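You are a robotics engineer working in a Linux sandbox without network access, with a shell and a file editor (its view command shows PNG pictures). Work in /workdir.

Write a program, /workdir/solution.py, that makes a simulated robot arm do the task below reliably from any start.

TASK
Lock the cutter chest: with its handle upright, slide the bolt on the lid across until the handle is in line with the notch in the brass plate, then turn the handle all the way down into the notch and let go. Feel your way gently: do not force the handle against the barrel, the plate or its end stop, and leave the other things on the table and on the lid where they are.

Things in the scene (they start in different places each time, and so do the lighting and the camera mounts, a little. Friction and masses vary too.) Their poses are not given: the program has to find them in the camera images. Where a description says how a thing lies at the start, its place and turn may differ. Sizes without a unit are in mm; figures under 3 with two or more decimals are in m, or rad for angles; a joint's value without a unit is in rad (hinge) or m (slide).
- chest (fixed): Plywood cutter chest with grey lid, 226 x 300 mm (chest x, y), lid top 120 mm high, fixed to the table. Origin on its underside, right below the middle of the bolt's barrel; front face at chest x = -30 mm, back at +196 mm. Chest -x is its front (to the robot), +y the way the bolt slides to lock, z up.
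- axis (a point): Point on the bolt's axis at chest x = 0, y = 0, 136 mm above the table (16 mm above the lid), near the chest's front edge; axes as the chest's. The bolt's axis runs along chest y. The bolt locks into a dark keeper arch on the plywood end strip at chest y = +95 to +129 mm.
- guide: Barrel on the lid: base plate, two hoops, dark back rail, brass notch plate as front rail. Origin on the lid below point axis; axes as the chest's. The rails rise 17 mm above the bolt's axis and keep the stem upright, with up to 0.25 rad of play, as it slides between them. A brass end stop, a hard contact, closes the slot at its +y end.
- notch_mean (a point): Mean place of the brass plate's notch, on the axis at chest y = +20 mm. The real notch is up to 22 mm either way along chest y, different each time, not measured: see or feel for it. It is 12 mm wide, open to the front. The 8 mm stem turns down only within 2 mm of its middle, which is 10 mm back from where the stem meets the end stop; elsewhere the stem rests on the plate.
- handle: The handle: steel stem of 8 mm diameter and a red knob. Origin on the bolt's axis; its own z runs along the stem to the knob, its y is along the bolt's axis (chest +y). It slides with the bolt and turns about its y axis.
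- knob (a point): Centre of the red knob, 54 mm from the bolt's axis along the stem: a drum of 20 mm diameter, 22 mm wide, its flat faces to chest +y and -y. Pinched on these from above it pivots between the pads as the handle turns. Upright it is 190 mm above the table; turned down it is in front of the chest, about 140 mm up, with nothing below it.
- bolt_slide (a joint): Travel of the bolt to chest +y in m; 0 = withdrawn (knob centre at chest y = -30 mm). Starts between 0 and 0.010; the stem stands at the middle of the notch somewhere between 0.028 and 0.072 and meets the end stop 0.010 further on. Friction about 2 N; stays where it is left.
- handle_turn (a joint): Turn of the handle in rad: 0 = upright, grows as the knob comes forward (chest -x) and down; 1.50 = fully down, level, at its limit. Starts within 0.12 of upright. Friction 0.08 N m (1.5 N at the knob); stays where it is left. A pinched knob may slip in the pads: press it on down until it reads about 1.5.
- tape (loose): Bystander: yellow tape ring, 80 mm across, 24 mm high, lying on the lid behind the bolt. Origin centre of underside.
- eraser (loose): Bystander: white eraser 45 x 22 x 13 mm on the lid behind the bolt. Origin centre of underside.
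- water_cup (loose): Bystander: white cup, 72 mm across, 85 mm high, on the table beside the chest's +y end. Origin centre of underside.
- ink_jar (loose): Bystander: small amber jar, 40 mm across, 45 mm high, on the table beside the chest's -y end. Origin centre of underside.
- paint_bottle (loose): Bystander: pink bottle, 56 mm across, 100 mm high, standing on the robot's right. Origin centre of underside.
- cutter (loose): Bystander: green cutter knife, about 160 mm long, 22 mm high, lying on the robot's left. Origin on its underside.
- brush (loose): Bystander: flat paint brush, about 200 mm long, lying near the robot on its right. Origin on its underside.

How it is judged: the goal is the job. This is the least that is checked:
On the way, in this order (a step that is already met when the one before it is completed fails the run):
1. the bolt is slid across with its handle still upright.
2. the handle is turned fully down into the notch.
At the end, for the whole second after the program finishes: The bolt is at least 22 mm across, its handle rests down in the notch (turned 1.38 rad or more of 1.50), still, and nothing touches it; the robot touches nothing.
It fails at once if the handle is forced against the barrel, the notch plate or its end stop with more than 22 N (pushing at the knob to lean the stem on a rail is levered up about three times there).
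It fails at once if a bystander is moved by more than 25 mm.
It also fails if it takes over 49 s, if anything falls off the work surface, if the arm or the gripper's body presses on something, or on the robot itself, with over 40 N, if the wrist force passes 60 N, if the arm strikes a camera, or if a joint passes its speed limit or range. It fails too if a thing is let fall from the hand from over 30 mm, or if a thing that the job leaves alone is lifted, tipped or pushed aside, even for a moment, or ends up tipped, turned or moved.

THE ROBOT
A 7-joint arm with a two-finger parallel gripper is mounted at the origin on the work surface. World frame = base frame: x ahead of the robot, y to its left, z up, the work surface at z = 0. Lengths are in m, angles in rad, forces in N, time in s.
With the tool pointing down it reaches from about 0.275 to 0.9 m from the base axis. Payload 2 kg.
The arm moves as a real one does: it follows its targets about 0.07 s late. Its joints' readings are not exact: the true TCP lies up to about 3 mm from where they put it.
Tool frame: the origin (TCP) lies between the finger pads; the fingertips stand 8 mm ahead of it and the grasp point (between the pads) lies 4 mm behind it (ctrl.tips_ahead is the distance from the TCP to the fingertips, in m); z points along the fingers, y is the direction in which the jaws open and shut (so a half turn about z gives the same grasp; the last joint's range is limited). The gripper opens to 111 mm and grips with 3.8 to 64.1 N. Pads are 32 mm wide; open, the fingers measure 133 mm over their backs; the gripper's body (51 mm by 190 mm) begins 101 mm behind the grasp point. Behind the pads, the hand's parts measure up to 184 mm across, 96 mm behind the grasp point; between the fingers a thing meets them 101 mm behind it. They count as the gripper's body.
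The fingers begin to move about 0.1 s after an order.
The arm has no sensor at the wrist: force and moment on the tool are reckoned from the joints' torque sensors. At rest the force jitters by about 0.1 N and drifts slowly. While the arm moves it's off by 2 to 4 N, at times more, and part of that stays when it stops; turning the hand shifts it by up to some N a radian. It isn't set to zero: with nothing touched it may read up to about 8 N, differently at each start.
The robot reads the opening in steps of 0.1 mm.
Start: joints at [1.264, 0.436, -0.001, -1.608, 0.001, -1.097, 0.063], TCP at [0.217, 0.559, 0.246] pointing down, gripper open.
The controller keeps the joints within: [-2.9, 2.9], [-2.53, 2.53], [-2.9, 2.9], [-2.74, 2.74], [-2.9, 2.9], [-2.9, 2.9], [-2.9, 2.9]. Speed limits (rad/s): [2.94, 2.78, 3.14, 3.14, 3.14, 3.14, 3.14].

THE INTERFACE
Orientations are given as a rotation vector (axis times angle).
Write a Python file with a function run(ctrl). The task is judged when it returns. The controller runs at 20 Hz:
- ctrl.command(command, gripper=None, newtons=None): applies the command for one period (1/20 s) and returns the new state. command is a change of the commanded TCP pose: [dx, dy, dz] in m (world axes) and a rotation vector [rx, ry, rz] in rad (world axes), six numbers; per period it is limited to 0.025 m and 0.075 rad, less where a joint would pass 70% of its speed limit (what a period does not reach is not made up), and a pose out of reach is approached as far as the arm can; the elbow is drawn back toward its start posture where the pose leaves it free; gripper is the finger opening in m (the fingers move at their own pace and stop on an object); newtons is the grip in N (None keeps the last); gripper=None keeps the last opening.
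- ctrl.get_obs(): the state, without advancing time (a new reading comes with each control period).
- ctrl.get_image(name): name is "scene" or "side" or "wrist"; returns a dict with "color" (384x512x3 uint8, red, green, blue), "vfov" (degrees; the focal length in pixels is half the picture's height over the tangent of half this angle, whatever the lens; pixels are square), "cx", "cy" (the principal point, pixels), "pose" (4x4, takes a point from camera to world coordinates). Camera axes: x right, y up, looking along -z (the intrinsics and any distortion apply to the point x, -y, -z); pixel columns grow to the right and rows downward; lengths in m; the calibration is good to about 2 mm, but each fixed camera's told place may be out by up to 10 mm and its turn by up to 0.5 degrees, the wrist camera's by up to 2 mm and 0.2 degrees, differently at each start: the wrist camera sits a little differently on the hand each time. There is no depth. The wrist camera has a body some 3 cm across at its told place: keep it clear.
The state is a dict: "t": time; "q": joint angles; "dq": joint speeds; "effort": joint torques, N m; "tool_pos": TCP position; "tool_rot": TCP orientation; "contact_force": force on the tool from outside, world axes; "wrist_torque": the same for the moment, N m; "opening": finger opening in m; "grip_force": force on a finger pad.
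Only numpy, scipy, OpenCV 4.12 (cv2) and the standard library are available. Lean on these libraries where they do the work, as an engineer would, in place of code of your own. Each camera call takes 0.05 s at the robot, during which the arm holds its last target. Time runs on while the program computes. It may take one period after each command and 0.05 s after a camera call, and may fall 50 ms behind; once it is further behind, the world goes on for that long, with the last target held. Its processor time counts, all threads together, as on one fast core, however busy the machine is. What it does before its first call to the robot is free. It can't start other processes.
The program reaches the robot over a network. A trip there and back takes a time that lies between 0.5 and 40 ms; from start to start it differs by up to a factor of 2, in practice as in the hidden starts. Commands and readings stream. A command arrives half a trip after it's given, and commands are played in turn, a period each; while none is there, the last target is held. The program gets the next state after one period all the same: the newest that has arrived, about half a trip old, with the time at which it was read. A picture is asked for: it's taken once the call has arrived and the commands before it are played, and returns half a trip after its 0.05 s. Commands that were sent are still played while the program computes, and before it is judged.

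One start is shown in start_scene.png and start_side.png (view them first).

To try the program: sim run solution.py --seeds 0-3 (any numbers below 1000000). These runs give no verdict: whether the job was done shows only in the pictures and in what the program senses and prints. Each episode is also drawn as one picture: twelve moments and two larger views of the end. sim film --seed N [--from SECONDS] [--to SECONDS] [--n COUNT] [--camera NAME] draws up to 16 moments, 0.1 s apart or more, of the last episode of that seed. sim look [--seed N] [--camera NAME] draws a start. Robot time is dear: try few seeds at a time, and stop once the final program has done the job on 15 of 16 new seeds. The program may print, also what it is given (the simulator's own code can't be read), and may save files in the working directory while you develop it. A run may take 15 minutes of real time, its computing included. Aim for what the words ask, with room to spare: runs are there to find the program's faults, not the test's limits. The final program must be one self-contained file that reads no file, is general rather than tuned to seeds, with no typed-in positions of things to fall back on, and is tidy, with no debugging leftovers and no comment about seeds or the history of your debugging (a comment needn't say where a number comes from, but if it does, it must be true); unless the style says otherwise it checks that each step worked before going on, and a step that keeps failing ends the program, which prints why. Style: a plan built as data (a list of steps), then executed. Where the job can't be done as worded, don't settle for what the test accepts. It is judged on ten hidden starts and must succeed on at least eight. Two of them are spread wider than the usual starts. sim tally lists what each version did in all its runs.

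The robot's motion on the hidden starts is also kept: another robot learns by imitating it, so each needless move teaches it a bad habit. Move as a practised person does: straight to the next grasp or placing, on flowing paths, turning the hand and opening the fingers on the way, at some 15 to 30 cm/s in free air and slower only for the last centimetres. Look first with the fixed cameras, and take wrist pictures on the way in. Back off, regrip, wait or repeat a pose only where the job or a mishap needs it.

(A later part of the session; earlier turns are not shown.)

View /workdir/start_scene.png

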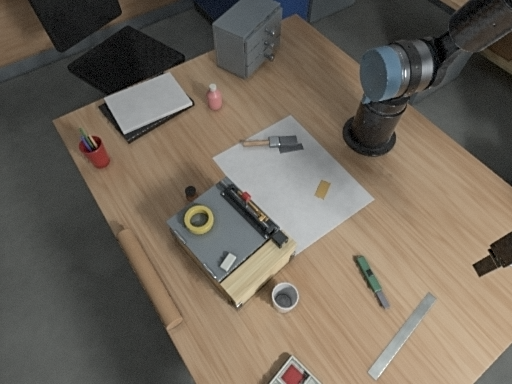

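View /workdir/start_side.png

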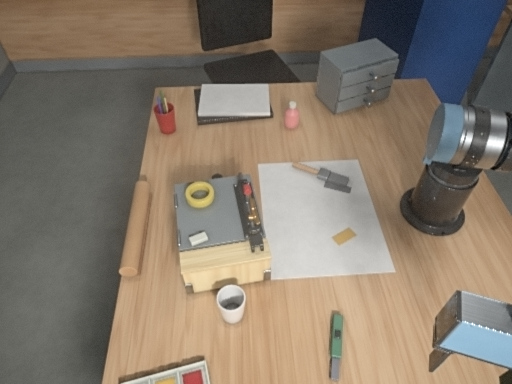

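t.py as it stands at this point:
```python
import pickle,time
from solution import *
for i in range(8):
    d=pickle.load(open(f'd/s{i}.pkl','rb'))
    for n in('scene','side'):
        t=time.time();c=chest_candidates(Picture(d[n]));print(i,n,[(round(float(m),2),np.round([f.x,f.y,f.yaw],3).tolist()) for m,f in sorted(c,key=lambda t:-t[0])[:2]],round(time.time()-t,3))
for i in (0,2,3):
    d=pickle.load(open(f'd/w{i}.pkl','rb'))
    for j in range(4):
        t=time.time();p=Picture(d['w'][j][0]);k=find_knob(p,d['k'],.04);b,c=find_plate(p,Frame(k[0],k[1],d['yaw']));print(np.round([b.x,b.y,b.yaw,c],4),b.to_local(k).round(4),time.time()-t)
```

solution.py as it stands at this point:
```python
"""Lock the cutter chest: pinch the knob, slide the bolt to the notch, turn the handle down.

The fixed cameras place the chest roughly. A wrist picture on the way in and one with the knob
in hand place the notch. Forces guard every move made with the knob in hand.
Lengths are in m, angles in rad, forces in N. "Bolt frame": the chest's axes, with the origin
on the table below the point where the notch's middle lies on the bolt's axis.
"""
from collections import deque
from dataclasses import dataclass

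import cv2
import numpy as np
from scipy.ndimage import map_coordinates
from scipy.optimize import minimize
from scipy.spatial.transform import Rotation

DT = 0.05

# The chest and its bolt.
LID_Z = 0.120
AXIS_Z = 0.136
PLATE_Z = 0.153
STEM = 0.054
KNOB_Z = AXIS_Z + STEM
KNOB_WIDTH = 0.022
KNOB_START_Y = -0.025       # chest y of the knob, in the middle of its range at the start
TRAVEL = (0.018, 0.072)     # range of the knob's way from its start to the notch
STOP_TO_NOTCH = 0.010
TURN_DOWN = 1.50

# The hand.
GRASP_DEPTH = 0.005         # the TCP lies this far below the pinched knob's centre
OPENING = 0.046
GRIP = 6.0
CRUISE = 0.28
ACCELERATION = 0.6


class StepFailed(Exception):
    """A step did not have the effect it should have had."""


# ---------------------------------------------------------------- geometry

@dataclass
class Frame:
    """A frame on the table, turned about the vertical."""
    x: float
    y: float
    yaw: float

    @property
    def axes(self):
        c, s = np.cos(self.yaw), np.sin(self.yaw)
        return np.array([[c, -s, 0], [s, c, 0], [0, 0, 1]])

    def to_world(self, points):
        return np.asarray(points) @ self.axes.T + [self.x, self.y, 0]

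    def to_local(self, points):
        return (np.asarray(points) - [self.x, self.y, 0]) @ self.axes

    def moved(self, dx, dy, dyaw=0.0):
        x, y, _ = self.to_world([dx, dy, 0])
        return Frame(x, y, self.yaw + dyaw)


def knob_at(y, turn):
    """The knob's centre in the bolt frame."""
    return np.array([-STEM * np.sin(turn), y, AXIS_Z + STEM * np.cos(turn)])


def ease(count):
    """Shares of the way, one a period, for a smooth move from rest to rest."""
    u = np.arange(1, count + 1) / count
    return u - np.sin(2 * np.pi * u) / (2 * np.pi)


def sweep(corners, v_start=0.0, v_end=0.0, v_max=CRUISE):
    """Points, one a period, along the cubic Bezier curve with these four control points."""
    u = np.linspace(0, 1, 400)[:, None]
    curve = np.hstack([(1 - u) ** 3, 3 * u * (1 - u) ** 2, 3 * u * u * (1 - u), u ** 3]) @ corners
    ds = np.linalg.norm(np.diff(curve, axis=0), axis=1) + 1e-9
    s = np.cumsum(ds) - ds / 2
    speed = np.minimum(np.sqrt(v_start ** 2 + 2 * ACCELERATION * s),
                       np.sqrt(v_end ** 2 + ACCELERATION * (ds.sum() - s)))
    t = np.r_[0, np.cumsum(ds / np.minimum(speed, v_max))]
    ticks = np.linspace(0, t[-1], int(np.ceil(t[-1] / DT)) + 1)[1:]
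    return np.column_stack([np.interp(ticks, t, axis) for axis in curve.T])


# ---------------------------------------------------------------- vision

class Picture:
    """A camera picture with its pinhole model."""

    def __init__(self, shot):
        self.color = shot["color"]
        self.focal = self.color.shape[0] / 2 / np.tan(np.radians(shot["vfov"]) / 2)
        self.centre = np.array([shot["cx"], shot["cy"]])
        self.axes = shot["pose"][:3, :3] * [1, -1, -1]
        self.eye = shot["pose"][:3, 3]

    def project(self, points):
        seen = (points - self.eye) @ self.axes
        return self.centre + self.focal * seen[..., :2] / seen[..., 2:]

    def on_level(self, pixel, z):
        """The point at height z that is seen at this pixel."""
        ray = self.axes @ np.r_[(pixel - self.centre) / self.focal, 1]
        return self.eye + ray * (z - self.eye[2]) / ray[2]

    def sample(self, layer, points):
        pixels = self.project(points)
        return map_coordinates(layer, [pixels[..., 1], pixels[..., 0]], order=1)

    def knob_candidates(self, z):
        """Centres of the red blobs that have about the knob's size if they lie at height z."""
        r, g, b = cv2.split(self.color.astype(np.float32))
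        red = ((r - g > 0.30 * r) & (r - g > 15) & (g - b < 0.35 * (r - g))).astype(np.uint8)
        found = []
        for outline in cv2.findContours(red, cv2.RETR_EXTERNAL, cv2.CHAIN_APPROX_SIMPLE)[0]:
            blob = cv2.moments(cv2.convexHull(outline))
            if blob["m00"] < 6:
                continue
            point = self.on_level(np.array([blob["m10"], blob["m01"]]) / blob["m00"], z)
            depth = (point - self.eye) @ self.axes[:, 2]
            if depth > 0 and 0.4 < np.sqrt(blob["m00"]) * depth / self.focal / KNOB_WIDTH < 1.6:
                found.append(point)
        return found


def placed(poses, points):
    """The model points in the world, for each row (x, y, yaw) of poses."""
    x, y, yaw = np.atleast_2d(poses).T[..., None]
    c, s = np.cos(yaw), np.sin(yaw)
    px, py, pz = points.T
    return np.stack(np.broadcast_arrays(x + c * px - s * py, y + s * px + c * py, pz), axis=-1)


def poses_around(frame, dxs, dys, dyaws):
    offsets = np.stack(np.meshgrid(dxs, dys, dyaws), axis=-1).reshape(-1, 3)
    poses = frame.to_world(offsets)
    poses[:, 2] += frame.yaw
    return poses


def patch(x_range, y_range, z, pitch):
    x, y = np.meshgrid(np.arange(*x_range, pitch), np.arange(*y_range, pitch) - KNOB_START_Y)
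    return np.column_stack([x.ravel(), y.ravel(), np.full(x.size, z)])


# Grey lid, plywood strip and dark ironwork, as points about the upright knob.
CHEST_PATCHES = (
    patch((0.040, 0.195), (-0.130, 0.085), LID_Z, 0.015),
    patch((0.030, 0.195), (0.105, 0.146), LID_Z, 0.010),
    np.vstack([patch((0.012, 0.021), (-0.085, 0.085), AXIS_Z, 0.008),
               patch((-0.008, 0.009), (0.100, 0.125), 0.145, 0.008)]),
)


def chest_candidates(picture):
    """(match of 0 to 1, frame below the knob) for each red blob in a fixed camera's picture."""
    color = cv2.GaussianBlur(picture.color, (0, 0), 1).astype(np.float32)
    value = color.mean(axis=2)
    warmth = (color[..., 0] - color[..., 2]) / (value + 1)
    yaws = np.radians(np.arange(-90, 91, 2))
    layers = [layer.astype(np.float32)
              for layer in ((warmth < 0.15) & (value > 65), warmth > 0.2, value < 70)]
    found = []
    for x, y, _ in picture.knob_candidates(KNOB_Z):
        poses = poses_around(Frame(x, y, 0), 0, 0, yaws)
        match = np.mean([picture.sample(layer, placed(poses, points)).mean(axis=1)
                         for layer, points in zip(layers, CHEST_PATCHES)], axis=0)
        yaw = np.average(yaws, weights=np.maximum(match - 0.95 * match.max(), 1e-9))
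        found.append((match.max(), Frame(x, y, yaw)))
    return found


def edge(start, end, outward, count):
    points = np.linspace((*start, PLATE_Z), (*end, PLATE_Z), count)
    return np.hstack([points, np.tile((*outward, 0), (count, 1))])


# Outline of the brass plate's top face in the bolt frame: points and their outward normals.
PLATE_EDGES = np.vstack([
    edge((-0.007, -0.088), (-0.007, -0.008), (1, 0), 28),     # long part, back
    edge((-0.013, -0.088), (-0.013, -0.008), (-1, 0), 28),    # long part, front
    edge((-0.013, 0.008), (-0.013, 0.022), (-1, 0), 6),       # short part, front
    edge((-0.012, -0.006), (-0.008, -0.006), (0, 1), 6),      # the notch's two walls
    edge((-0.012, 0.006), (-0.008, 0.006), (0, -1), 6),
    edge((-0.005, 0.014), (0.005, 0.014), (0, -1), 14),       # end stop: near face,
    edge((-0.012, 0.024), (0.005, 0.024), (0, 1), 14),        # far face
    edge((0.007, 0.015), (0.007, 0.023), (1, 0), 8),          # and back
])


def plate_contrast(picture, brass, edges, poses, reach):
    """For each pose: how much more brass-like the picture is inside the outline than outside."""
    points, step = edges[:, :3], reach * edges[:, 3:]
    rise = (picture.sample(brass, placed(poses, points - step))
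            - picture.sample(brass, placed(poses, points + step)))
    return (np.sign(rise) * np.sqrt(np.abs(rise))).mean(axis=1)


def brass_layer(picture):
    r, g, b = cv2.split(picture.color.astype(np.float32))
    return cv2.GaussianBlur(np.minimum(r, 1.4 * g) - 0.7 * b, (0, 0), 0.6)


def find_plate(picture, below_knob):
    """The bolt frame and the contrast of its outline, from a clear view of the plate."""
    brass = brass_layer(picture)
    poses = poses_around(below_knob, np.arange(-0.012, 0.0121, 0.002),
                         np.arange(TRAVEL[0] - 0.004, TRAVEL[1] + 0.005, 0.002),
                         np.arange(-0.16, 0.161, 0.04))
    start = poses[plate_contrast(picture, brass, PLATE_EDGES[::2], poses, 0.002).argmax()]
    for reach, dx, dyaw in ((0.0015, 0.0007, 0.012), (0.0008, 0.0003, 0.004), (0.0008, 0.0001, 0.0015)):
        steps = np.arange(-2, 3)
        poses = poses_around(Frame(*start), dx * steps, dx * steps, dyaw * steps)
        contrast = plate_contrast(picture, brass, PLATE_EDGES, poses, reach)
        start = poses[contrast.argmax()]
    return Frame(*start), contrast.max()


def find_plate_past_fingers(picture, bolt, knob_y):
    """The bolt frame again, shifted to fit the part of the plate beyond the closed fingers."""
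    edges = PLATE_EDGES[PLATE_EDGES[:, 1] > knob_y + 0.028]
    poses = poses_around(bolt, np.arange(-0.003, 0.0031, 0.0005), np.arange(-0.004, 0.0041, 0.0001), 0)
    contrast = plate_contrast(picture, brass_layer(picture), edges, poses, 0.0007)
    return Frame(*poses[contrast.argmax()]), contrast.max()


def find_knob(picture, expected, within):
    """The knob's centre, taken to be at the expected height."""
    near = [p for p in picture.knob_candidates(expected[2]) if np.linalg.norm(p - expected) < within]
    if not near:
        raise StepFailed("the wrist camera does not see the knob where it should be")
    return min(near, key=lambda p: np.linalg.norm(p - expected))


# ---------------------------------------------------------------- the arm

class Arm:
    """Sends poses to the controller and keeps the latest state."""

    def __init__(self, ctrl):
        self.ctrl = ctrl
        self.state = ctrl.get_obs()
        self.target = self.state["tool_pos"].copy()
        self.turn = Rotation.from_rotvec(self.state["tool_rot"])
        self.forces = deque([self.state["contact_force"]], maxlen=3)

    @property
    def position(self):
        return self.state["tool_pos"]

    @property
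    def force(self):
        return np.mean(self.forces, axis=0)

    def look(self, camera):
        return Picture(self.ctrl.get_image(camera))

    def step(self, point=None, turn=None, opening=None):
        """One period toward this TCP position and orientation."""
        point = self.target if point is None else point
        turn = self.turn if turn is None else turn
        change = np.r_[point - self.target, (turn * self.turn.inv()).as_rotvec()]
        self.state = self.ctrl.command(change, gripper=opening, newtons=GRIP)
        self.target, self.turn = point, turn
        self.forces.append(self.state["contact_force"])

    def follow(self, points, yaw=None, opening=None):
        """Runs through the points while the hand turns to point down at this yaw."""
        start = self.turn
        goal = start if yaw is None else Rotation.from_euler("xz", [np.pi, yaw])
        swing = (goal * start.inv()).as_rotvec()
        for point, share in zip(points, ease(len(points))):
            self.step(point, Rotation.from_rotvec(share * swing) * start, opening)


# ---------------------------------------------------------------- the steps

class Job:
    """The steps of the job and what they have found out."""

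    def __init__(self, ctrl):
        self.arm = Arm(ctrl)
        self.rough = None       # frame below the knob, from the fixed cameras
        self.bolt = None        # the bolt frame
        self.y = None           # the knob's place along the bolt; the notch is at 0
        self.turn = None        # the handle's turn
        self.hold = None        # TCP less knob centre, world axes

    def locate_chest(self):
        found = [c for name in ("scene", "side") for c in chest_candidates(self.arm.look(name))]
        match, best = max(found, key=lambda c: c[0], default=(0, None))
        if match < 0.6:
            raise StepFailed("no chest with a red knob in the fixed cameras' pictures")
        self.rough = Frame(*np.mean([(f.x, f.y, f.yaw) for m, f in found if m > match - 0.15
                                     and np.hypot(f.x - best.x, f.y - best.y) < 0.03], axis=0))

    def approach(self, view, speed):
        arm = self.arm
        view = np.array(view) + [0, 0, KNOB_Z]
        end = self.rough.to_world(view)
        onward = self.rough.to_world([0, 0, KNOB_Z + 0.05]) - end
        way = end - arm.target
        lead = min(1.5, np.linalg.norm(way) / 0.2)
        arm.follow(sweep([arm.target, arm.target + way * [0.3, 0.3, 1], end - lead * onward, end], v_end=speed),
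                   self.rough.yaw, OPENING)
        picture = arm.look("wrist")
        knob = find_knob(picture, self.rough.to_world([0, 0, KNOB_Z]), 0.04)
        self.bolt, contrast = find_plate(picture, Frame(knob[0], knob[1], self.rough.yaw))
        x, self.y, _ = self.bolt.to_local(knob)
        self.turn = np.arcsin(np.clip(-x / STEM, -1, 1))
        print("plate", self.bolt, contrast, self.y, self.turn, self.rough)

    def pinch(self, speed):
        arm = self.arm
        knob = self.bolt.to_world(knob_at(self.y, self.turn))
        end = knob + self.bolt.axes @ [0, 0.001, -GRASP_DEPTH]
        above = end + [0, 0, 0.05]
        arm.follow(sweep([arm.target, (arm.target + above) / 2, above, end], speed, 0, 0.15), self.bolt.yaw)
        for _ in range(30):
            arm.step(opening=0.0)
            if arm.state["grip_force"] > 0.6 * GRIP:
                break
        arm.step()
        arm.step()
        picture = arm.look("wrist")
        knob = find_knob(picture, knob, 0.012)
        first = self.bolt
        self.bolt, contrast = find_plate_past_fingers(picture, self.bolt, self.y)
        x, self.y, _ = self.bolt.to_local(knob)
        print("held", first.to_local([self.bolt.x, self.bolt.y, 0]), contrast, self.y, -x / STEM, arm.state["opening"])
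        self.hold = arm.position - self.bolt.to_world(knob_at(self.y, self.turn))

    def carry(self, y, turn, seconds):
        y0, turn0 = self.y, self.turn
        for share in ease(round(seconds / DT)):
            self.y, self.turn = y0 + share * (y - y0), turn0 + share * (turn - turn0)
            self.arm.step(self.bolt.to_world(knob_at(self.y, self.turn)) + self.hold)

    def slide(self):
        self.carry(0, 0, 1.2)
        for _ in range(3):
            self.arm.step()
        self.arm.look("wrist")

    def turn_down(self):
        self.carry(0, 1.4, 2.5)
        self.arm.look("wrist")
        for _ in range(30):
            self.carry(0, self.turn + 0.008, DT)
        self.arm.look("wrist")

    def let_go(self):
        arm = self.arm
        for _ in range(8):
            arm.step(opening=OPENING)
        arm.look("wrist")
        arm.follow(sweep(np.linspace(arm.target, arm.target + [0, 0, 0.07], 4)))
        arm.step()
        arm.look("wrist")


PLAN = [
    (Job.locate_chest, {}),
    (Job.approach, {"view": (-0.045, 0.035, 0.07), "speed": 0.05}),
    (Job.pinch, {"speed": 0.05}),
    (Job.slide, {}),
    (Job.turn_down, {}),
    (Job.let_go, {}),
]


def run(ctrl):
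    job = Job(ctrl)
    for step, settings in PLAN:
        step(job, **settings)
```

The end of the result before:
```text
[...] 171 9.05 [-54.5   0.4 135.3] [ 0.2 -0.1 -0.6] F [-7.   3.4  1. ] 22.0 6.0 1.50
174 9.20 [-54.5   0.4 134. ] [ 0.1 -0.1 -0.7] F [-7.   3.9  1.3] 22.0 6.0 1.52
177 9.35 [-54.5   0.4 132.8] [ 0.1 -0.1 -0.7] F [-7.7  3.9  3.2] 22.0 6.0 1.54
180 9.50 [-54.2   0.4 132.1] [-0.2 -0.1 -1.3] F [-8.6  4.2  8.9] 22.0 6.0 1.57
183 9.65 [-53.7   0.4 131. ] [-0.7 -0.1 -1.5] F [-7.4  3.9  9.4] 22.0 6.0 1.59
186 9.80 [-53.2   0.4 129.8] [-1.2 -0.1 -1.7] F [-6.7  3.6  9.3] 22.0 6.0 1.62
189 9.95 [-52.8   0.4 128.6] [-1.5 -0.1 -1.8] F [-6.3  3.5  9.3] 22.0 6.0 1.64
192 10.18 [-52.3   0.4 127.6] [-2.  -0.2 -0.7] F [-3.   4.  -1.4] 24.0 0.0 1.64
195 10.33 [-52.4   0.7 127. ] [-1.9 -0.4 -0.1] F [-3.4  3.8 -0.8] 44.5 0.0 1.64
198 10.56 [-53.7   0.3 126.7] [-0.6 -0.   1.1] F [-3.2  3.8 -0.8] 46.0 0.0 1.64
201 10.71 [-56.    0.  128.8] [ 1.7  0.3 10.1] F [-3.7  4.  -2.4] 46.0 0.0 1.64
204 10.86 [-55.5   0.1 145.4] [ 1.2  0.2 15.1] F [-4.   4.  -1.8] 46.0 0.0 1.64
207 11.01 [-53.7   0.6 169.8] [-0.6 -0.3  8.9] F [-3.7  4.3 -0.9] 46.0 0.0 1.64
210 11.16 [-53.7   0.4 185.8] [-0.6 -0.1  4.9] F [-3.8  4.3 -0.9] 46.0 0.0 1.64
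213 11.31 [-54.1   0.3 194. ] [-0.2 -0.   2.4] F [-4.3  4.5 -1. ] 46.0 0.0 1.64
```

```bash
cd /workdir; cat > an2.py <<'E'
import pickle,sys,glob
from solution import *
np.set_printoptions(precision=2,suppress=True,linewidth=150)
def screws(p,b):
    g=p.color.astype(np.float32).mean(2); a=np.linspace(0,2*np.pi,16,endpoint=False)
    ring=np.c_[np.cos(a),np.sin(a),0*a]; out=[]
    E=np.c_[ring*.0036+[0,0,.125],ring]
    for ys in (np.arange(.03,.1,.0003),np.arange(-.15,-.08,.0003)):
        P=poses_around(b,np.arange(.015,.03,.0003),ys,0); c=plate_contrast(p,g,E,P,.0009); out.append(np.r_[b.to_local(np.r_[P[c.argmax()][:2],0])[:2]*1e3,c.max()])
    return out
def endd(p,b):
    br=brass_layer(p);dy=np.arange(-.003,.003,.0001)
    f=lambda e:dy[plate_contrast(p,br,e,poses_around(b,0,dy,0),.0006).argmax()]*1e3
    return 109+f(PLATE_EDGES[74:102])-f(edge((-.012,-.09),(-.008,-.09),(0,-1),5))
S=[]
for i in (0,2,3):
    d=pickle.load(open(f'd/w{i}.pkl','rb'))
    for j in range(4):
        p=Picture(d['w'][j][0]);k=find_knob(p,d['k'],.04);S.append((f'w{i}',p,find_plate(p,Frame(k[0],k[1],d['yaw']))[0]))
for f in sorted(glob.glob('d/r*')):
    L=pickle.load(open(f,'rb'));b=Frame(*L['bolt']);W=[Picture(im) for n,i,im in L['ims'] if n=='wrist']
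    for j in(0,1,6):S.append((f,W[j],b))
for n,p,b in S:
    s=screws(p,b);print(n,s[0],s[1],'len %.1f yaw %.4f plate %.1f'%(s[0][1]-s[1][1],b.yaw-(s[0][0]-s[1][0])/185,endd(p,b)))
E
python3 an2.py
```

```text
w0 [19.2  49.2   7.98] [  19.8  -136.5     7.96] len 185.7 yaw 0.3179 plate 109.8
w0 [18.9 49.2  8.6] [  19.8  -136.5     7.81] len 185.7 yaw 0.3195 plate 109.3
w0 [19.5  49.2   8.94] [  19.5  -136.8     8.43] len 186.0 yaw 0.3196 plate 109.4
w0 [19.5  49.2   8.69] [  19.2  -136.8     8.83] len 186.0 yaw 0.3180 plate 109.0
w2 [19.2  50.4   7.64] [  18.6  -135.      7.45] len 185.4 yaw 0.6476 plate 109.3
w2 [19.5  50.4   8.26] [  18.   -134.7     7.79] len 185.1 yaw 0.6442 plate 108.9
w2 [19.5 50.4  8.4] [  19.2  -135.      7.74] len 185.4 yaw 0.6467 plate 109.1
w2 [19.2  50.4   8.66] [  19.2  -134.7     7.73] len 185.1 yaw 0.6483 plate 108.6
w3 [19.2  52.5   7.76] [  17.7  -137.1     9.33] len 189.6 yaw 0.0018 plate 109.1
w3 [19.2  47.7   8.78] [  17.1  -137.1     9.07] len 184.8 yaw 0.0025 plate 108.7
w3 [19.2  48.   10.04] [  18.6  -137.1     9.83] len 185.1 yaw 0.0026 plate 109.0
w3 [19.2  48.    9.36] [  18.9  -137.4     9.76] len 185.4 yaw 0.0002 plate 108.1
d/r22406790952.pkl [19.5  50.1   8.98] [  18.6  -135.3     8.12] len 185.4 yaw 0.3178 plate 109.7
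d/r22406790952.pkl [19.2  49.2   9.26] [  18.3  -136.5     8.99] len 185.7 yaw 0.3178 plate 109.2
d/r22406790952.pkl [19.8  49.8   9.14] [  18.6  -135.6     7.87] len 185.4 yaw 0.3162 plate 109.2
d/r22406843684.pkl [18.   38.7   8.66] [  18.3  -145.8     7.81] len 184.5 yaw 0.0531 plate 108.5
d/r22406843684.pkl [18.6  36.9   9.19] [  18.3  -147.3     8.15] len 184.2 yaw 0.0499 plate 106.7
d/r22406843684.pkl [18.6  38.1   8.57] [  18.3  -145.5     7.53] len 183.6 yaw 0.0499 plate 107.9
```

```bash
cd /workdir; cat > v.py <<'E'
import pickle,glob
from solution import *
T=[]
for f in sorted(glob.glob('d/r*')):
    L=pickle.load(open(f,'rb'));b=Frame(*L['bolt']);W=[Picture(im) for n,i,im in L['ims'] if n=='wrist']
    for j in(0,1):
        p=W[j];c=p.project(b.to_world([-.01,0,.145])).astype(int)-30
        im=cv2.resize(p.color[c[1]:c[1]+60,c[0]:c[0]+60],None,fx=12,fy=12,interpolation=cv2.INTER_CUBIC)
        for z,col in((.153,(0,255,0)),(.132,(255,0,0)),(.123,(0,128,255))):
            q=(p.project(b.to_world([[-.007,.006,z],[-.013,.006,z],[-.013,-.006,z],[-.007,-.006,z]]))-c+.5)*12
            cv2.polylines(im,[q.astype(np.int32)],True,col,1)
        T.append(im)
cv2.imwrite('o.png',np.vstack([np.hstack(T[:2]),np.hstack(T[2:])])[...,::-1])
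E
python3 v.py
```

View /workdir/o.png

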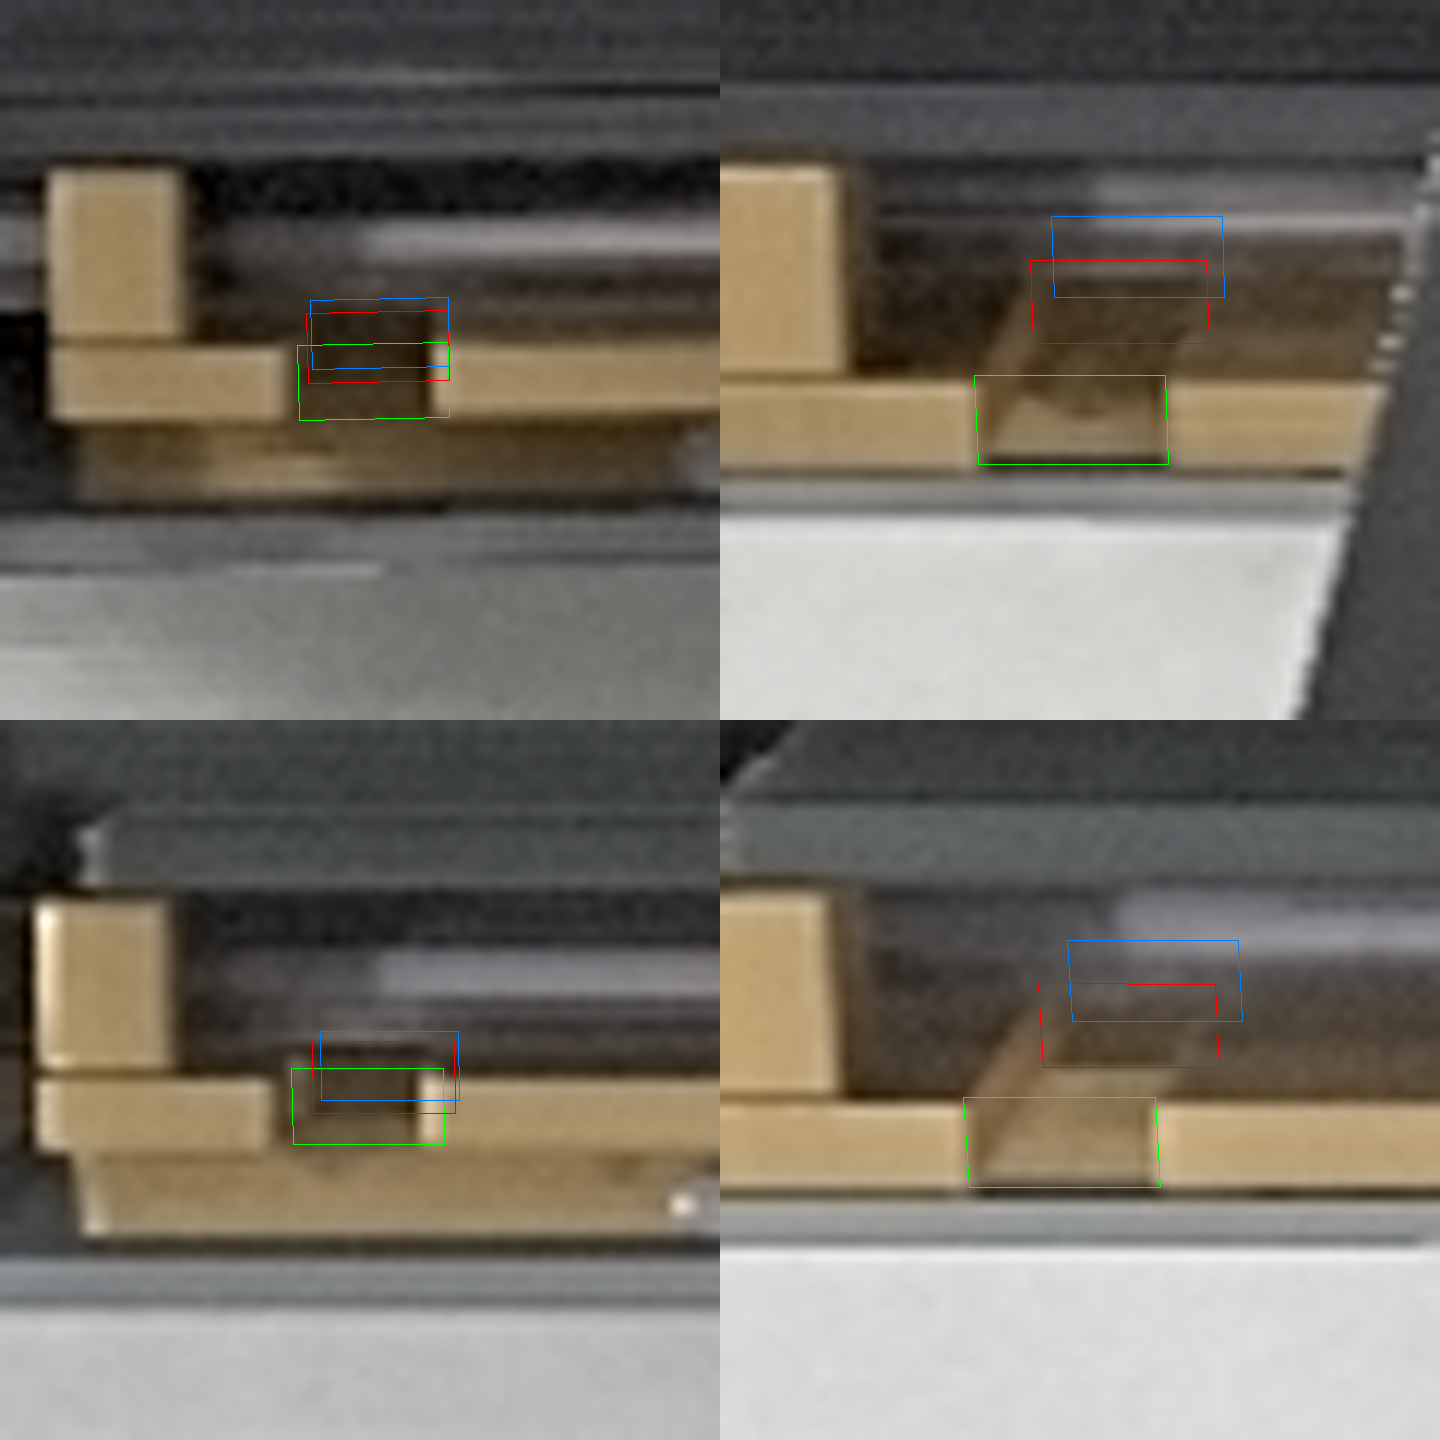

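```bash
cd /workdir; cat > solution.py <<'E'
"""Lock the cutter chest: pinch the knob, slide the bolt to the notch, turn the handle down.

The fixed cameras place the chest roughly. A wrist picture on the way in, and another with the
knob in hand, place the notch. The pinch is so light that the pads slip before the handle can be
forced, and each move with the knob in hand stops at a rise in force. Should the stem miss the
notch, the notch is found by feel from the end stop.

Lengths are in m, angles in rad, forces in N. The "bolt frame" has the chest's axes and its origin
on the table, below the place on the bolt's axis that is in line with the notch's middle.
"""
from collections import deque
from dataclasses import dataclass
from typing import Callable

import cv2
import numpy as np
from scipy.ndimage import map_coordinates
from scipy.spatial.transform import Rotation

DT = 0.05
ATTEMPTS = 3

# The chest and its bolt.
LID_Z = 0.120
AXIS_Z = 0.136
PLATE_Z = 0.153
STEM = 0.054
KNOB_Z = AXIS_Z + STEM
KNOB_WIDTH = 0.022
KNOB_START_Y = -0.025       # chest y of the knob, in the middle of its range at the start
LONGEST_SLIDE = 0.072
STOP_TO_NOTCH = 0.010
TURN_DOWN = 1.50
TURN_IN_NOTCH = 0.40        # a stem that gets past this turn is in the notch
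SCREW_X, SCREW_Z = 0.019, 0.125     # the two screw heads at the back of the barrel's base plate
SCREW_RADIUS, SCREW_SPACING = 0.0036, 0.1853

# The hand.
VIEW = (-0.045, 0.035, KNOB_Z + 0.07)   # TCP about the knob, where the fingers hide no brass
VIEW_SPEED = 0.05
CRUISE = 0.28
ACCELERATION = 0.6
GRASP_DEPTH = 0.004         # the TCP lies this far below the pinched knob's centre
OPENING = 0.046
GRIP = 4.2
BUMP = 2.5                  # a sudden rise in resistance that tells of a contact
OVERLOAD = 12.0
# The handle's turn and the rate there, rad/s: slow where the stem may meet the plate or its limit.
TURN_RATES = np.array([(0.0, 0.25), (0.1, 0.5), (0.3, 0.6), (0.6, 1.3), (1.1, 1.3), (1.5, 0.3)])
OVERTURN = 0.30             # how far the hand may go on past the limit to make up for slip


class StepFailed(Exception):
    """A step did not have the effect it should have had."""


# ---------------------------------------------------------------- geometry

@dataclass
class Frame:
    """A frame on the table, turned about the vertical."""
    x: float
    y: float
    yaw: float

    @property
    def axes(self):
        return Rotation.from_euler("z", self.yaw).as_matrix()

    def to_world(self, points):
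        return np.asarray(points) @ self.axes.T + [self.x, self.y, 0]

    def to_local(self, points):
        return (np.asarray(points) - [self.x, self.y, 0]) @ self.axes


def knob_at(y, turn):
    """The knob's centre in the bolt frame; past the handle's limit the path goes straight down."""
    angle = min(turn, TURN_DOWN)
    return np.array([-STEM * np.sin(angle), y, AXIS_Z + STEM * (np.cos(angle) + angle - turn)])


def ease(count):
    """Shares of the way, one a period, for a smooth move from rest to rest."""
    return (1 - np.cos(np.pi * np.arange(1, count + 1) / count)) / 2


def sweep(corners, v_start=0.0, v_end=0.0, v_max=CRUISE):
    """Points, one a period, along the cubic Bezier curve with these four control points."""
    u = np.linspace(0, 1, 400)[:, None]
    curve = np.hstack([(1 - u) ** 3, 3 * u * (1 - u) ** 2, 3 * u * u * (1 - u), u ** 3]) @ corners
    ds = np.linalg.norm(np.diff(curve, axis=0), axis=1) + 1e-9
    s = np.cumsum(ds) - ds / 2
    speed = np.minimum(np.sqrt(v_start ** 2 + 2 * ACCELERATION * s),
                       np.sqrt(v_end ** 2 + ACCELERATION * (ds.sum() - s)))
    t = np.r_[0, np.cumsum(ds / np.minimum(speed, v_max))]
    ticks = np.linspace(0, t[-1], int(np.ceil(t[-1] / DT)) + 1)[1:]
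    return np.column_stack([np.interp(ticks, t, axis) for axis in curve.T])


def poses_around(frame, dxs, dys, dyaws=0.0):
    """Rows (x, y, yaw) for a grid of shifts and turns of the frame."""
    poses = frame.to_world(np.stack(np.meshgrid(dxs, dys, dyaws), axis=-1).reshape(-1, 3))
    return poses + [0, 0, frame.yaw]


def placed(poses, points):
    """The model points in the world, for each row (x, y, yaw) of poses."""
    x, y, yaw = poses.T[..., None]
    c, s = np.cos(yaw), np.sin(yaw)
    px, py, pz = points.T
    return np.stack(np.broadcast_arrays(x + c * px - s * py, y + s * px + c * py, pz), axis=-1)


def span(half, pitch):
    """Evenly spaced values from -half to half."""
    return np.linspace(-half, half, 2 * round(half / pitch) + 1)


# ---------------------------------------------------------------- models of what is seen

def patch(x_range, y_range, z, pitch):
    """A level grid of points, given in the chest's frame, about the knob's place at the start."""
    x, y = np.meshgrid(np.arange(*x_range, pitch), np.arange(*y_range, pitch) - KNOB_START_Y)
    return np.column_stack([x.ravel(), y.ravel(), np.full(x.size, z)])


def edge(start, end, outward, count):
    """Rows (point, outward normal) along one edge of the brass plate's top face."""
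    points = np.linspace((*start, PLATE_Z), (*end, PLATE_Z), count)
    return np.hstack([points, np.tile((*outward, 0), (count, 1))])


CHEST_PATCHES = (
    patch((0.040, 0.195), (-0.130, 0.085), LID_Z, 0.015),                   # grey lid
    patch((0.030, 0.195), (0.105, 0.146), LID_Z, 0.010),                    # plywood strip
    np.vstack([patch((0.012, 0.021), (-0.085, 0.085), AXIS_Z, 0.008),       # dark barrel
               patch((-0.008, 0.009), (0.100, 0.125), 0.145, 0.008)]),      # and keeper
)

PLATE_OUTLINE = np.vstack([
    edge((-0.007, -0.088), (-0.007, -0.008), (1, 0), 28),     # long part, back
    edge((-0.013, -0.088), (-0.013, -0.008), (-1, 0), 28),    # long part, front
    edge((-0.013, 0.008), (-0.013, 0.022), (-1, 0), 6),       # short part, front
    edge((-0.012, -0.006), (-0.008, -0.006), (0, 1), 6),      # the notch's two walls
    edge((-0.012, 0.006), (-0.008, 0.006), (0, -1), 6),
    edge((-0.005, 0.014), (0.005, 0.014), (0, -1), 14),       # end stop: near face,
    edge((-0.012, 0.024), (0.005, 0.024), (0, 1), 14),        # far face
    edge((0.007, 0.015), (0.007, 0.023), (1, 0), 8),          # and back
])

SCREW_OUTLINE = np.array([(SCREW_RADIUS * np.cos(a), SCREW_RADIUS * np.sin(a), SCREW_Z,
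                           np.cos(a), np.sin(a), 0) for a in np.radians(np.arange(0, 360, 20))])


# ---------------------------------------------------------------- vision

class Picture:
    """A camera picture with its pinhole model; `rise` corrects the camera's told height."""

    def __init__(self, shot, rise=0.0):
        self.color = shot["color"].astype(np.float32)
        self.focal = self.color.shape[0] / 2 / np.tan(np.radians(shot["vfov"]) / 2)
        self.centre = np.array([shot["cx"], shot["cy"]])
        self.axes = shot["pose"][:3, :3] * [1, -1, -1]
        self.eye = shot["pose"][:3, 3] + [0, 0, rise]

    def project(self, points):
        seen = (points - self.eye) @ self.axes
        return self.centre + self.focal * seen[..., :2] / seen[..., 2:]

    def on_level(self, pixel, z):
        """The point at height z that is seen at this pixel."""
        ray = self.axes @ np.r_[(pixel - self.centre) / self.focal, 1]
        return self.eye + ray * (z - self.eye[2]) / ray[2]

    def sample(self, layer, points):
        pixels = self.project(points)
        return map_coordinates(layer, [pixels[..., 1], pixels[..., 0]], order=1)

    def brass(self):
        """A layer that is high on lit brass and low on steel and black paint."""
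        r, g, b = cv2.split(self.color)
        return cv2.GaussianBlur(np.minimum(r, 1.4 * g) - 0.7 * b, (0, 0), 0.6)

    def fit(self, layer, outline, poses, reach):
        """The pose at which the layer falls off most across the outline, and that contrast."""
        points, step = outline[:, :3], reach * outline[:, 3:]
        fall = (self.sample(layer, placed(poses, points - step))
                - self.sample(layer, placed(poses, points + step)))
        contrast = (np.sign(fall) * np.sqrt(np.abs(fall))).mean(axis=1)
        return Frame(*poses[contrast.argmax()]), contrast.max()

    def knob_candidates(self, z):
        """Centres of the red blobs that have about the knob's size if they lie at height z."""
        r, g, b = cv2.split(self.color)
        red = ((r - g > 0.30 * r) & (r - g > 15) & (g - b < 0.35 * (r - g))).astype(np.uint8)
        found = []
        for outline in cv2.findContours(red, cv2.RETR_EXTERNAL, cv2.CHAIN_APPROX_SIMPLE)[0]:
            blob = cv2.moments(cv2.convexHull(outline))
            if blob["m00"] < 6:
                continue
            point = self.on_level(np.array([blob["m10"], blob["m01"]]) / blob["m00"], z)
            size = np.sqrt(blob["m00"]) * ((point - self.eye) @ self.axes[:, 2]) / self.focal
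            if 0.4 < size / KNOB_WIDTH < 1.6:
                found.append(point)
        return found


def chest_candidates(picture):
    """(match of 0 to 1, frame below the knob) for each red blob in a fixed camera's picture."""
    color = cv2.GaussianBlur(picture.color, (0, 0), 1)
    value = color.mean(axis=2)
    warmth = (color[..., 0] - color[..., 2]) / (value + 1)
    layers = [layer.astype(np.float32)
              for layer in ((warmth < 0.15) & (value > 65), warmth > 0.2, value < 70)]
    yaws = np.radians(span(90, 2))
    found = []
    for x, y, _ in picture.knob_candidates(KNOB_Z):
        poses = poses_around(Frame(x, y, 0), 0, 0, yaws)
        match = np.mean([picture.sample(layer, placed(poses, points)).mean(axis=1)
                         for layer, points in zip(layers, CHEST_PATCHES)], axis=0)
        yaw = np.average(yaws, weights=np.maximum(match - 0.95 * match.max(), 1e-9))
        found.append((match.max(), Frame(x, y, yaw)))
    return found


def find_knob(picture, expected, within):
    """The knob's centre, taken to be at the expected height."""
    near = [p for p in picture.knob_candidates(expected[2]) if np.linalg.norm(p - expected) < within]
    if not near:
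        raise StepFailed("the wrist camera does not see the knob where it should be")
    return min(near, key=lambda p: np.linalg.norm(p - expected))


def find_plate(picture, below_knob):
    """The bolt frame, from a clear view of the brass plate."""
    brass = picture.brass()
    poses = poses_around(below_knob, span(0.014, 0.002), np.arange(-0.012, LONGEST_SLIDE + 0.005, 0.002),
                         span(0.12, 0.04))
    bolt, _ = picture.fit(brass, PLATE_OUTLINE[::2], poses, 0.002)
    for reach, shift, turn in ((0.0015, 0.0014, 0.024), (0.0008, 0.0006, 0.008), (0.0008, 0.0003, 0.004)):
        steps = span(1, 0.5)
        poses = poses_around(bolt, shift * steps, shift * steps, turn * steps)
        bolt, contrast = picture.fit(brass, PLATE_OUTLINE, poses, reach)
    if contrast < 2.5:
        raise StepFailed("the wrist camera does not make out the brass plate")
    return bolt


def read_screws(picture, bolt):
    """The chest's yaw and the camera's error in height, with the two screws for a ruler.

    If either screw is indistinct, the plate's yaw and the told height stand.
    """
    grey = picture.color.mean(axis=2)

    def screw(y, within):
        near = Frame(*bolt.to_world([SCREW_X, y, 0])[:2], bolt.yaw)
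        for shifts in ((span(0.003, 0.0006), span(within, 0.0006)), (span(0.0006, 0.00015),) * 2):
            near, contrast = picture.fit(grey, SCREW_OUTLINE, poses_around(near, *shifts), 0.0009)
        return bolt.to_local([near.x, near.y, 0]), contrast

    first, first_contrast = screw(-0.020 - SCREW_SPACING / 2, 0.028)
    second, second_contrast = screw(first[1] + SCREW_SPACING, 0.0024)
    if min(first_contrast, second_contrast) < 5:
        return bolt.yaw, 0.0
    dx, dy, _ = second - first
    return bolt.yaw - np.arctan2(dx, dy), (SCREW_SPACING / dy - 1) * (picture.eye[2] - SCREW_Z)


def refit_plate(picture, bolt, from_y=-np.inf):
    """The bolt frame, shifted to fit the part of the plate that lies beyond from_y."""
    brass, outline = picture.brass(), PLATE_OUTLINE[PLATE_OUTLINE[:, 1] > from_y]
    for shifts in ((span(0.004, 0.0005), span(0.005, 0.0005)), (span(0.0005, 0.0001),) * 2):
        bolt, contrast = picture.fit(brass, outline, poses_around(bolt, *shifts), 0.0007)
    if contrast < 2.5:
        raise StepFailed("the wrist camera has lost the brass plate")
    return bolt


def read_turn(picture, bolt, knob):
    """The handle's turn: where the knob's arc crosses the line of sight to the knob."""
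    turns = np.arange(-0.3, TURN_DOWN + 0.001, 0.01)
    arc = bolt.to_world([knob_at(bolt.to_local(knob)[1], turn) for turn in turns])
    return turns[np.linalg.norm(picture.project(arc) - picture.project(knob), axis=1).argmin()]


# ---------------------------------------------------------------- the arm

class Arm:
    """Sends poses to the controller and keeps the latest state."""

    def __init__(self, ctrl):
        self.ctrl = ctrl
        self.state = ctrl.get_obs()
        self.target = self.state["tool_pos"].copy()
        self.attitude = Rotation.from_rotvec(self.state["tool_rot"])
        self.forces = deque([self.state["contact_force"]], maxlen=4)

    def step(self, point=None, attitude=None, opening=None):
        """One period toward this TCP position and orientation."""
        point = self.target if point is None else point
        attitude = self.attitude if attitude is None else attitude
        change = np.r_[point - self.target, (attitude * self.attitude.inv()).as_rotvec()]
        self.state = self.ctrl.command(change, gripper=opening, newtons=GRIP)
        self.target, self.attitude = point, attitude
        self.forces.append(self.state["contact_force"])

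    def follow(self, points, yaw=None, opening=None):
        """Runs through the points while the hand turns to point down at this yaw."""
        start = self.attitude
        goal = start if yaw is None else Rotation.from_euler("xz", [np.pi, yaw])
        swing = (goal * start.inv()).as_rotvec()
        for point, share in zip(points, ease(len(points))):
            self.step(point, Rotation.from_rotvec(share * swing) * start, opening)
            if np.linalg.norm(self.forces[-1] - self.forces[0]) > OVERLOAD:
                raise StepFailed("the hand met something on its way")

    def set_fingers(self, opening, done):
        """Orders the opening and holds still until done(state), for at most 1.5 s."""
        for _ in range(30):
            self.step(opening=opening)
            if done(self.state):
                return
        raise StepFailed("the fingers did not get where they should")

    def bump(self, direction):
        """How much the resistance to a motion in this direction has just risen."""
        resistance = -np.array(self.forces) @ direction
        return resistance[-1] - resistance.min()


# ---------------------------------------------------------------- the steps

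class Job:
    """The steps of the job and what they have found out."""

    def __init__(self, ctrl):
        self.arm = Arm(ctrl)
        self.rough = None       # frame below the knob, from the fixed cameras
        self.bolt = None        # the bolt frame
        self.rise = 0.0         # the wrist camera's error in height
        self.y = None           # the knob's place along the bolt; the notch is at 0
        self.turn = None        # the handle's turn
        self.hold = None        # TCP less knob centre while the knob is pinched

    @property
    def knob(self):
        return self.bolt.to_world(knob_at(self.y, self.turn))

    def wrist_picture(self):
        return Picture(self.arm.ctrl.get_image("wrist"), self.rise)

    def locate_chest(self):
        pictures = [Picture(self.arm.ctrl.get_image(name)) for name in ("scene", "side")]
        found = [candidate for picture in pictures for candidate in chest_candidates(picture)]
        match, best = max(found, key=lambda candidate: candidate[0], default=(0, None))
        if match < 0.58:
            raise StepFailed("the fixed cameras show no chest with a red knob")
        self.rough = Frame(*np.mean([(f.x, f.y, f.yaw) for m, f in found if m > match - 0.15
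                                     and np.hypot(f.x - best.x, f.y - best.y) < 0.03], axis=0))

    def approach(self):
        """Swings in to the viewing place and arrives there heading for the knob."""
        start, end = self.arm.target, self.rough.to_world(VIEW)
        way = end - start
        onward = self.rough.to_world([0, 0, KNOB_Z + 0.05]) - end
        lead = min(1.5, np.linalg.norm(way) / 0.2)
        path = sweep([start, start + way * [0.3, 0.3, 1], end - lead * onward, end], v_end=VIEW_SPEED)
        self.arm.follow(path, self.rough.yaw, OPENING)

    def shift_view(self):
        """Moves aside, so that glare and shadows fall differently."""
        aside = self.arm.target + self.rough.axes @ [-0.012, -0.012, 0.005]
        self.arm.follow(sweep(np.linspace(self.arm.target, aside, 4)))

    def survey(self):
        """Finds the plate and the knob in a wrist picture taken from above."""
        picture = self.wrist_picture()
        knob = find_knob(picture, self.rough.to_world([0, 0, KNOB_Z]), 0.04)
        self.bolt = find_plate(picture, Frame(knob[0], knob[1], self.rough.yaw))
        self.bolt.yaw, rise = read_screws(picture, self.bolt)
        self.rise += rise
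        self.y, self.turn = self.bolt.to_local(knob)[1], read_turn(picture, self.bolt, knob)

    def pinch(self):
        """Curves down around the knob and closes the fingers on its flat faces."""
        arm = self.arm
        end = self.knob - [0, 0, GRASP_DEPTH]
        above = end + [0, 0, 0.05]
        path = sweep([arm.target, (arm.target + above) / 2, above, end], VIEW_SPEED, 0, 0.16)
        arm.follow(path, self.bolt.yaw, OPENING)
        arm.set_fingers(0.0, lambda state: state["grip_force"] > GRIP / 2)
        arm.step()
        self.hold = arm.target - self.knob
        self.check_hold()

    def check_hold(self):
        opening = self.arm.state["opening"]
        if abs(opening - KNOB_WIDTH) > 0.003:
            raise StepFailed(f"the fingers are {opening * 1000:.0f} mm apart, so not on the knob's faces")

    def gauge(self):
        """Measures the way from the pinched knob to the notch, both in one picture."""
        picture = self.wrist_picture()
        knob = find_knob(picture, self.knob, 0.012)
        self.bolt = refit_plate(picture, self.bolt, from_y=self.y + 0.028)
        self.y = self.bolt.to_local(knob)[1]
        self.hold = self.arm.state["tool_pos"] - self.knob

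    def lead_knob(self, y, turn):
        """One period toward this place of the pinched knob."""
        self.y, self.turn = y, turn
        self.arm.step(self.knob + self.hold)
        self.check_hold()

    def carry(self, y, turn):
        """Takes the pinched knob smoothly to this place, and stops if the bolt jams."""
        start, end = np.array([self.y, self.turn]), np.array([y, turn])
        seconds = 0.4 + np.linalg.norm(knob_at(*end) - knob_at(*start)) / 0.08
        before = self.arm.forces[-1]
        for share in ease(round(seconds / DT)):
            self.lead_knob(*(start + share * (end - start)))
            if (abs((self.arm.forces[-1] - before) @ self.bolt.axes[:, 1]) > OVERLOAD
                    or self.arm.state["opening"] > KNOB_WIDTH + 0.0015):
                raise StepFailed("the bolt met an obstacle")

    def slide(self):
        self.carry(0.0, 0.0)
        self.arm.step()
        short = (self.arm.target - self.arm.state["tool_pos"]) @ self.bolt.axes[:, 1]
        if abs(short) > 0.002:
            raise StepFailed("the bolt did not follow to the notch")

    def feel_for_notch(self):
        """Stands the handle up, creeps to the end stop and takes the notch's place from there."""
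        arm, along = self.arm, self.bolt.axes[:, 1]
        self.carry(self.y - 0.001 * (self.turn < 0.1), 0.0)
        for period in range(50):
            self.lead_knob(self.y + 0.010 * DT, 0.0)
            pushed_open = arm.state["opening"] - KNOB_WIDTH
            if period > 4 and (arm.bump(along) > BUMP or pushed_open > 0.0005):
                break
        else:
            raise StepFailed("no end stop felt")
        at_stop = self.bolt.to_local(arm.state["tool_pos"] - self.hold)[1] - max(pushed_open, 0) / 2
        notch = at_stop - STOP_TO_NOTCH
        self.bolt = Frame(*self.bolt.to_world([0, notch, 0])[:2], self.bolt.yaw)
        self.y -= notch
        self.carry(0.0, 0.0)

    def turn_down(self):
        """Leads the knob along its arc until the handle's limit is felt."""
        before = self.arm.forces[-1]
        while self.turn < TURN_DOWN + OVERTURN:
            self.lead_knob(self.y, self.turn + DT * np.interp(self.turn, *TURN_RATES.T))
            onward = self.bolt.axes @ [-np.cos(self.turn), 0, -np.sin(self.turn)]
            if self.arm.bump(onward) > BUMP:
                if self.turn > TURN_DOWN - 0.05:
                    break
                if 0.15 < self.turn < TURN_IN_NOTCH:
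                    raise StepFailed("the stem rests on the plate")
            if abs((self.arm.forces[-1] - before) @ self.bolt.axes[:, 1]) > OVERLOAD:
                raise StepFailed("the stem binds in the notch")

    def let_go(self):
        """Opens the fingers and lifts the hand clear."""
        arm = self.arm
        arm.set_fingers(OPENING, lambda state: state["opening"] > KNOB_WIDTH + 0.008)
        self.hold = None
        arm.follow(sweep(np.linspace(arm.target, arm.target + [0, 0, 0.075], 4)))

    def find_handle(self):
        """Finds the free handle, at whatever turn it is, from above."""
        picture = self.wrist_picture()
        self.bolt = refit_plate(picture, self.bolt)
        knob = find_knob(picture, self.bolt.to_world(knob_at(self.y, min(self.turn, TURN_DOWN))), 0.08)
        self.turn = read_turn(picture, self.bolt, knob)
        knob = picture.on_level(picture.project(knob), knob_at(0, self.turn)[2])
        self.y = self.bolt.to_local(knob)[1]

    def inspect(self):
        self.find_handle()
        if self.turn < 1.38 or abs(self.y) > 0.004:
            raise StepFailed(f"the handle stands at {self.turn:.2f} rad, {self.y * 1000:+.0f} mm from the notch")

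    def resume(self):
        """Takes a freshly pinched handle down, by way of the end stop unless it is in the notch."""
        if self.turn < TURN_IN_NOTCH:
            self.slide()
            self.feel_for_notch()
        self.turn_down()


# ---------------------------------------------------------------- the plan

@dataclass
class Step:
    """One action, and the actions that mend matters before it is tried again."""
    name: str
    action: Callable
    remedy: tuple = ()


REGRIP = (Job.let_go, Job.find_handle, Job.pinch)

PLAN = [
    Step("find the chest", Job.locate_chest),
    Step("swing in over the bolt", Job.approach),
    Step("find the knob and the notch", Job.survey, remedy=(Job.shift_view,)),
    Step("pinch the knob", Job.pinch, remedy=(Job.let_go, Job.find_handle)),
    Step("gauge the way to the notch", Job.gauge, remedy=REGRIP),
    Step("slide the bolt to the notch", Job.slide, remedy=REGRIP),
    Step("turn the handle down", Job.turn_down, remedy=(Job.feel_for_notch,)),
    Step("let go", Job.let_go),
    Step("check the handle", Job.inspect, remedy=(Job.pinch, Job.resume, Job.let_go)),
]


def perform(job, step):
    """Whether the step worked within its attempts."""
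    for attempt in range(ATTEMPTS):
        try:
            for action in (*(step.remedy if attempt else ()), step.action):
                action(job)
            return True
        except StepFailed as reason:
            print(f"Could not {step.name}: {reason}.")
    return False


def run(ctrl):
    job = Job(ctrl)
    for step in PLAN:
        if not perform(job, step):
            print(f"Giving up after {ATTEMPTS} attempts to {step.name}.")
            if job.hold is not None:
                perform(job, Step("let go", Job.let_go))
            return
    print(f"Locked: handle seen at {job.turn:.2f} rad, {job.y * 1000:+.1f} mm from the notch's middle.")
E
mkdir -p old; mv d/r* old/
cat > t.py <<'E'
import pickle,time,glob
from solution import *
for f in sorted(glob.glob('old/r*')):
    L=pickle.load(open(f,'rb'));b=Frame(*L['bolt']);W=[Picture(im) for n,i,im in L['ims'] if n=='wrist']
    t=time.time();k=find_knob(W[0],b.to_world([0,-.05,.19]),.04);bb=find_plate(W[0],Frame(k[0],k[1],b.yaw+.1));print(bb,read_screws(W[0],bb),read_turn(W[0],bb,k),time.time()-t)
    p=W[6];bb=refit_plate(p,b);k=find_knob(p,b.to_world(knob_at(0,1.5)),.03);print(read_turn(p,bb,k),bb.to_local(k))
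E
python3 t.py; cat solution.py wrap.txt > dev.py; sim run dev.py --seeds 5-10
```

```text
Frame(x=np.float64(0.5011189095055407), y=np.float64(0.028917859732234288), yaw=np.float64(0.3226943706661862)) (np.float64(0.31703710343374736), np.float64(-0.0005239310180791797)) -0.06999999999999978 0.0834808349609375
1.5000000000000016 [-5.35527196e-02 -1.28684521e-04  1.39819809e-01]
Frame(x=np.float64(0.5743536610625586), y=np.float64(0.0539511513267323), yaw=np.float64(0.055495855396684765)) (np.float64(0.055495855396684765), 0.0) -0.059999999999999776 0.062300920486450195
1.5000000000000016 [-0.05381521 -0.00109772  0.13981981]
seed 5: ran (10.15 s)
  peaks (forces smoothed over 0.04 s; joint_speed as a share of its limit): {'wrist_N': 8.34, 'joint_speed': 0.2}
  printed:
    Locked: handle seen at 1.50 rad, -0.6 mm from the notch's middle.
    d/r22616397957.pkl
seed 6: ran (10.34 s)
  peaks (forces smoothed over 0.04 s; joint_speed as a share of its limit): {'wrist_N': 8.26, 'joint_speed': 0.21}
  printed:
    Locked: handle seen at 1.49 rad, -1.0 mm from the notch's middle.
    d/r22616389897.pkl
seed 7: ran (9.83 s)
  peaks (forces smoothed over 0.04 s; joint_speed as a share of its limit): {'wrist_N': 7.35, 'joint_speed': 0.2}
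  printed:
    Locked: handle seen at 1.50 rad, -1.0 mm from the notch's middle.
    d/r22616402662.pkl
seed 8: ran (9.33 s)
  peaks (forces smoothed over 0.04 s; joint_speed as a share of its limit): {'wrist_N': 7.98, 'joint_speed': 0.17}
  printed:
    Locked: handle seen at 1.50 rad, -0.5 mm from the notch's middle.
    d/r22617103198.pkl
seed 9: ran (10.33 s)
  peaks (forces smoothed over 0.04 s; joint_speed as a share of its limit): {'wrist_N': 7.44, 'joint_speed': 0.21}
  printed:
    Locked: handle seen at 1.50 rad, -0.5 mm from the notch's middle.
    d/r22625697704.pkl
seed 10: ran (10.52 s)
  peaks (forces smoothed over 0.04 s; joint_speed as a share of its limit): {'wrist_N': 6.92, 'joint_speed': 0.2}
  printed:
    Locked: handle seen at 1.50 rad, -0.6 mm from the notch's middle.
    d/r22625472083.pkl
seed 5 drawn, picture: /workdir/pics/film_20_5.png
seed 6 drawn, picture: /workdir/pics/film_20_6.png
seed 7 drawn, picture: /workdir/pics/film_20_7.png
seed 8 drawn, picture: /workdir/pics/film_20_8.png
seed 9 drawn, picture: /workdir/pics/film_20_9.png
seed 10 drawn, picture: /workdir/pics/film_20_10.png
6 run
```

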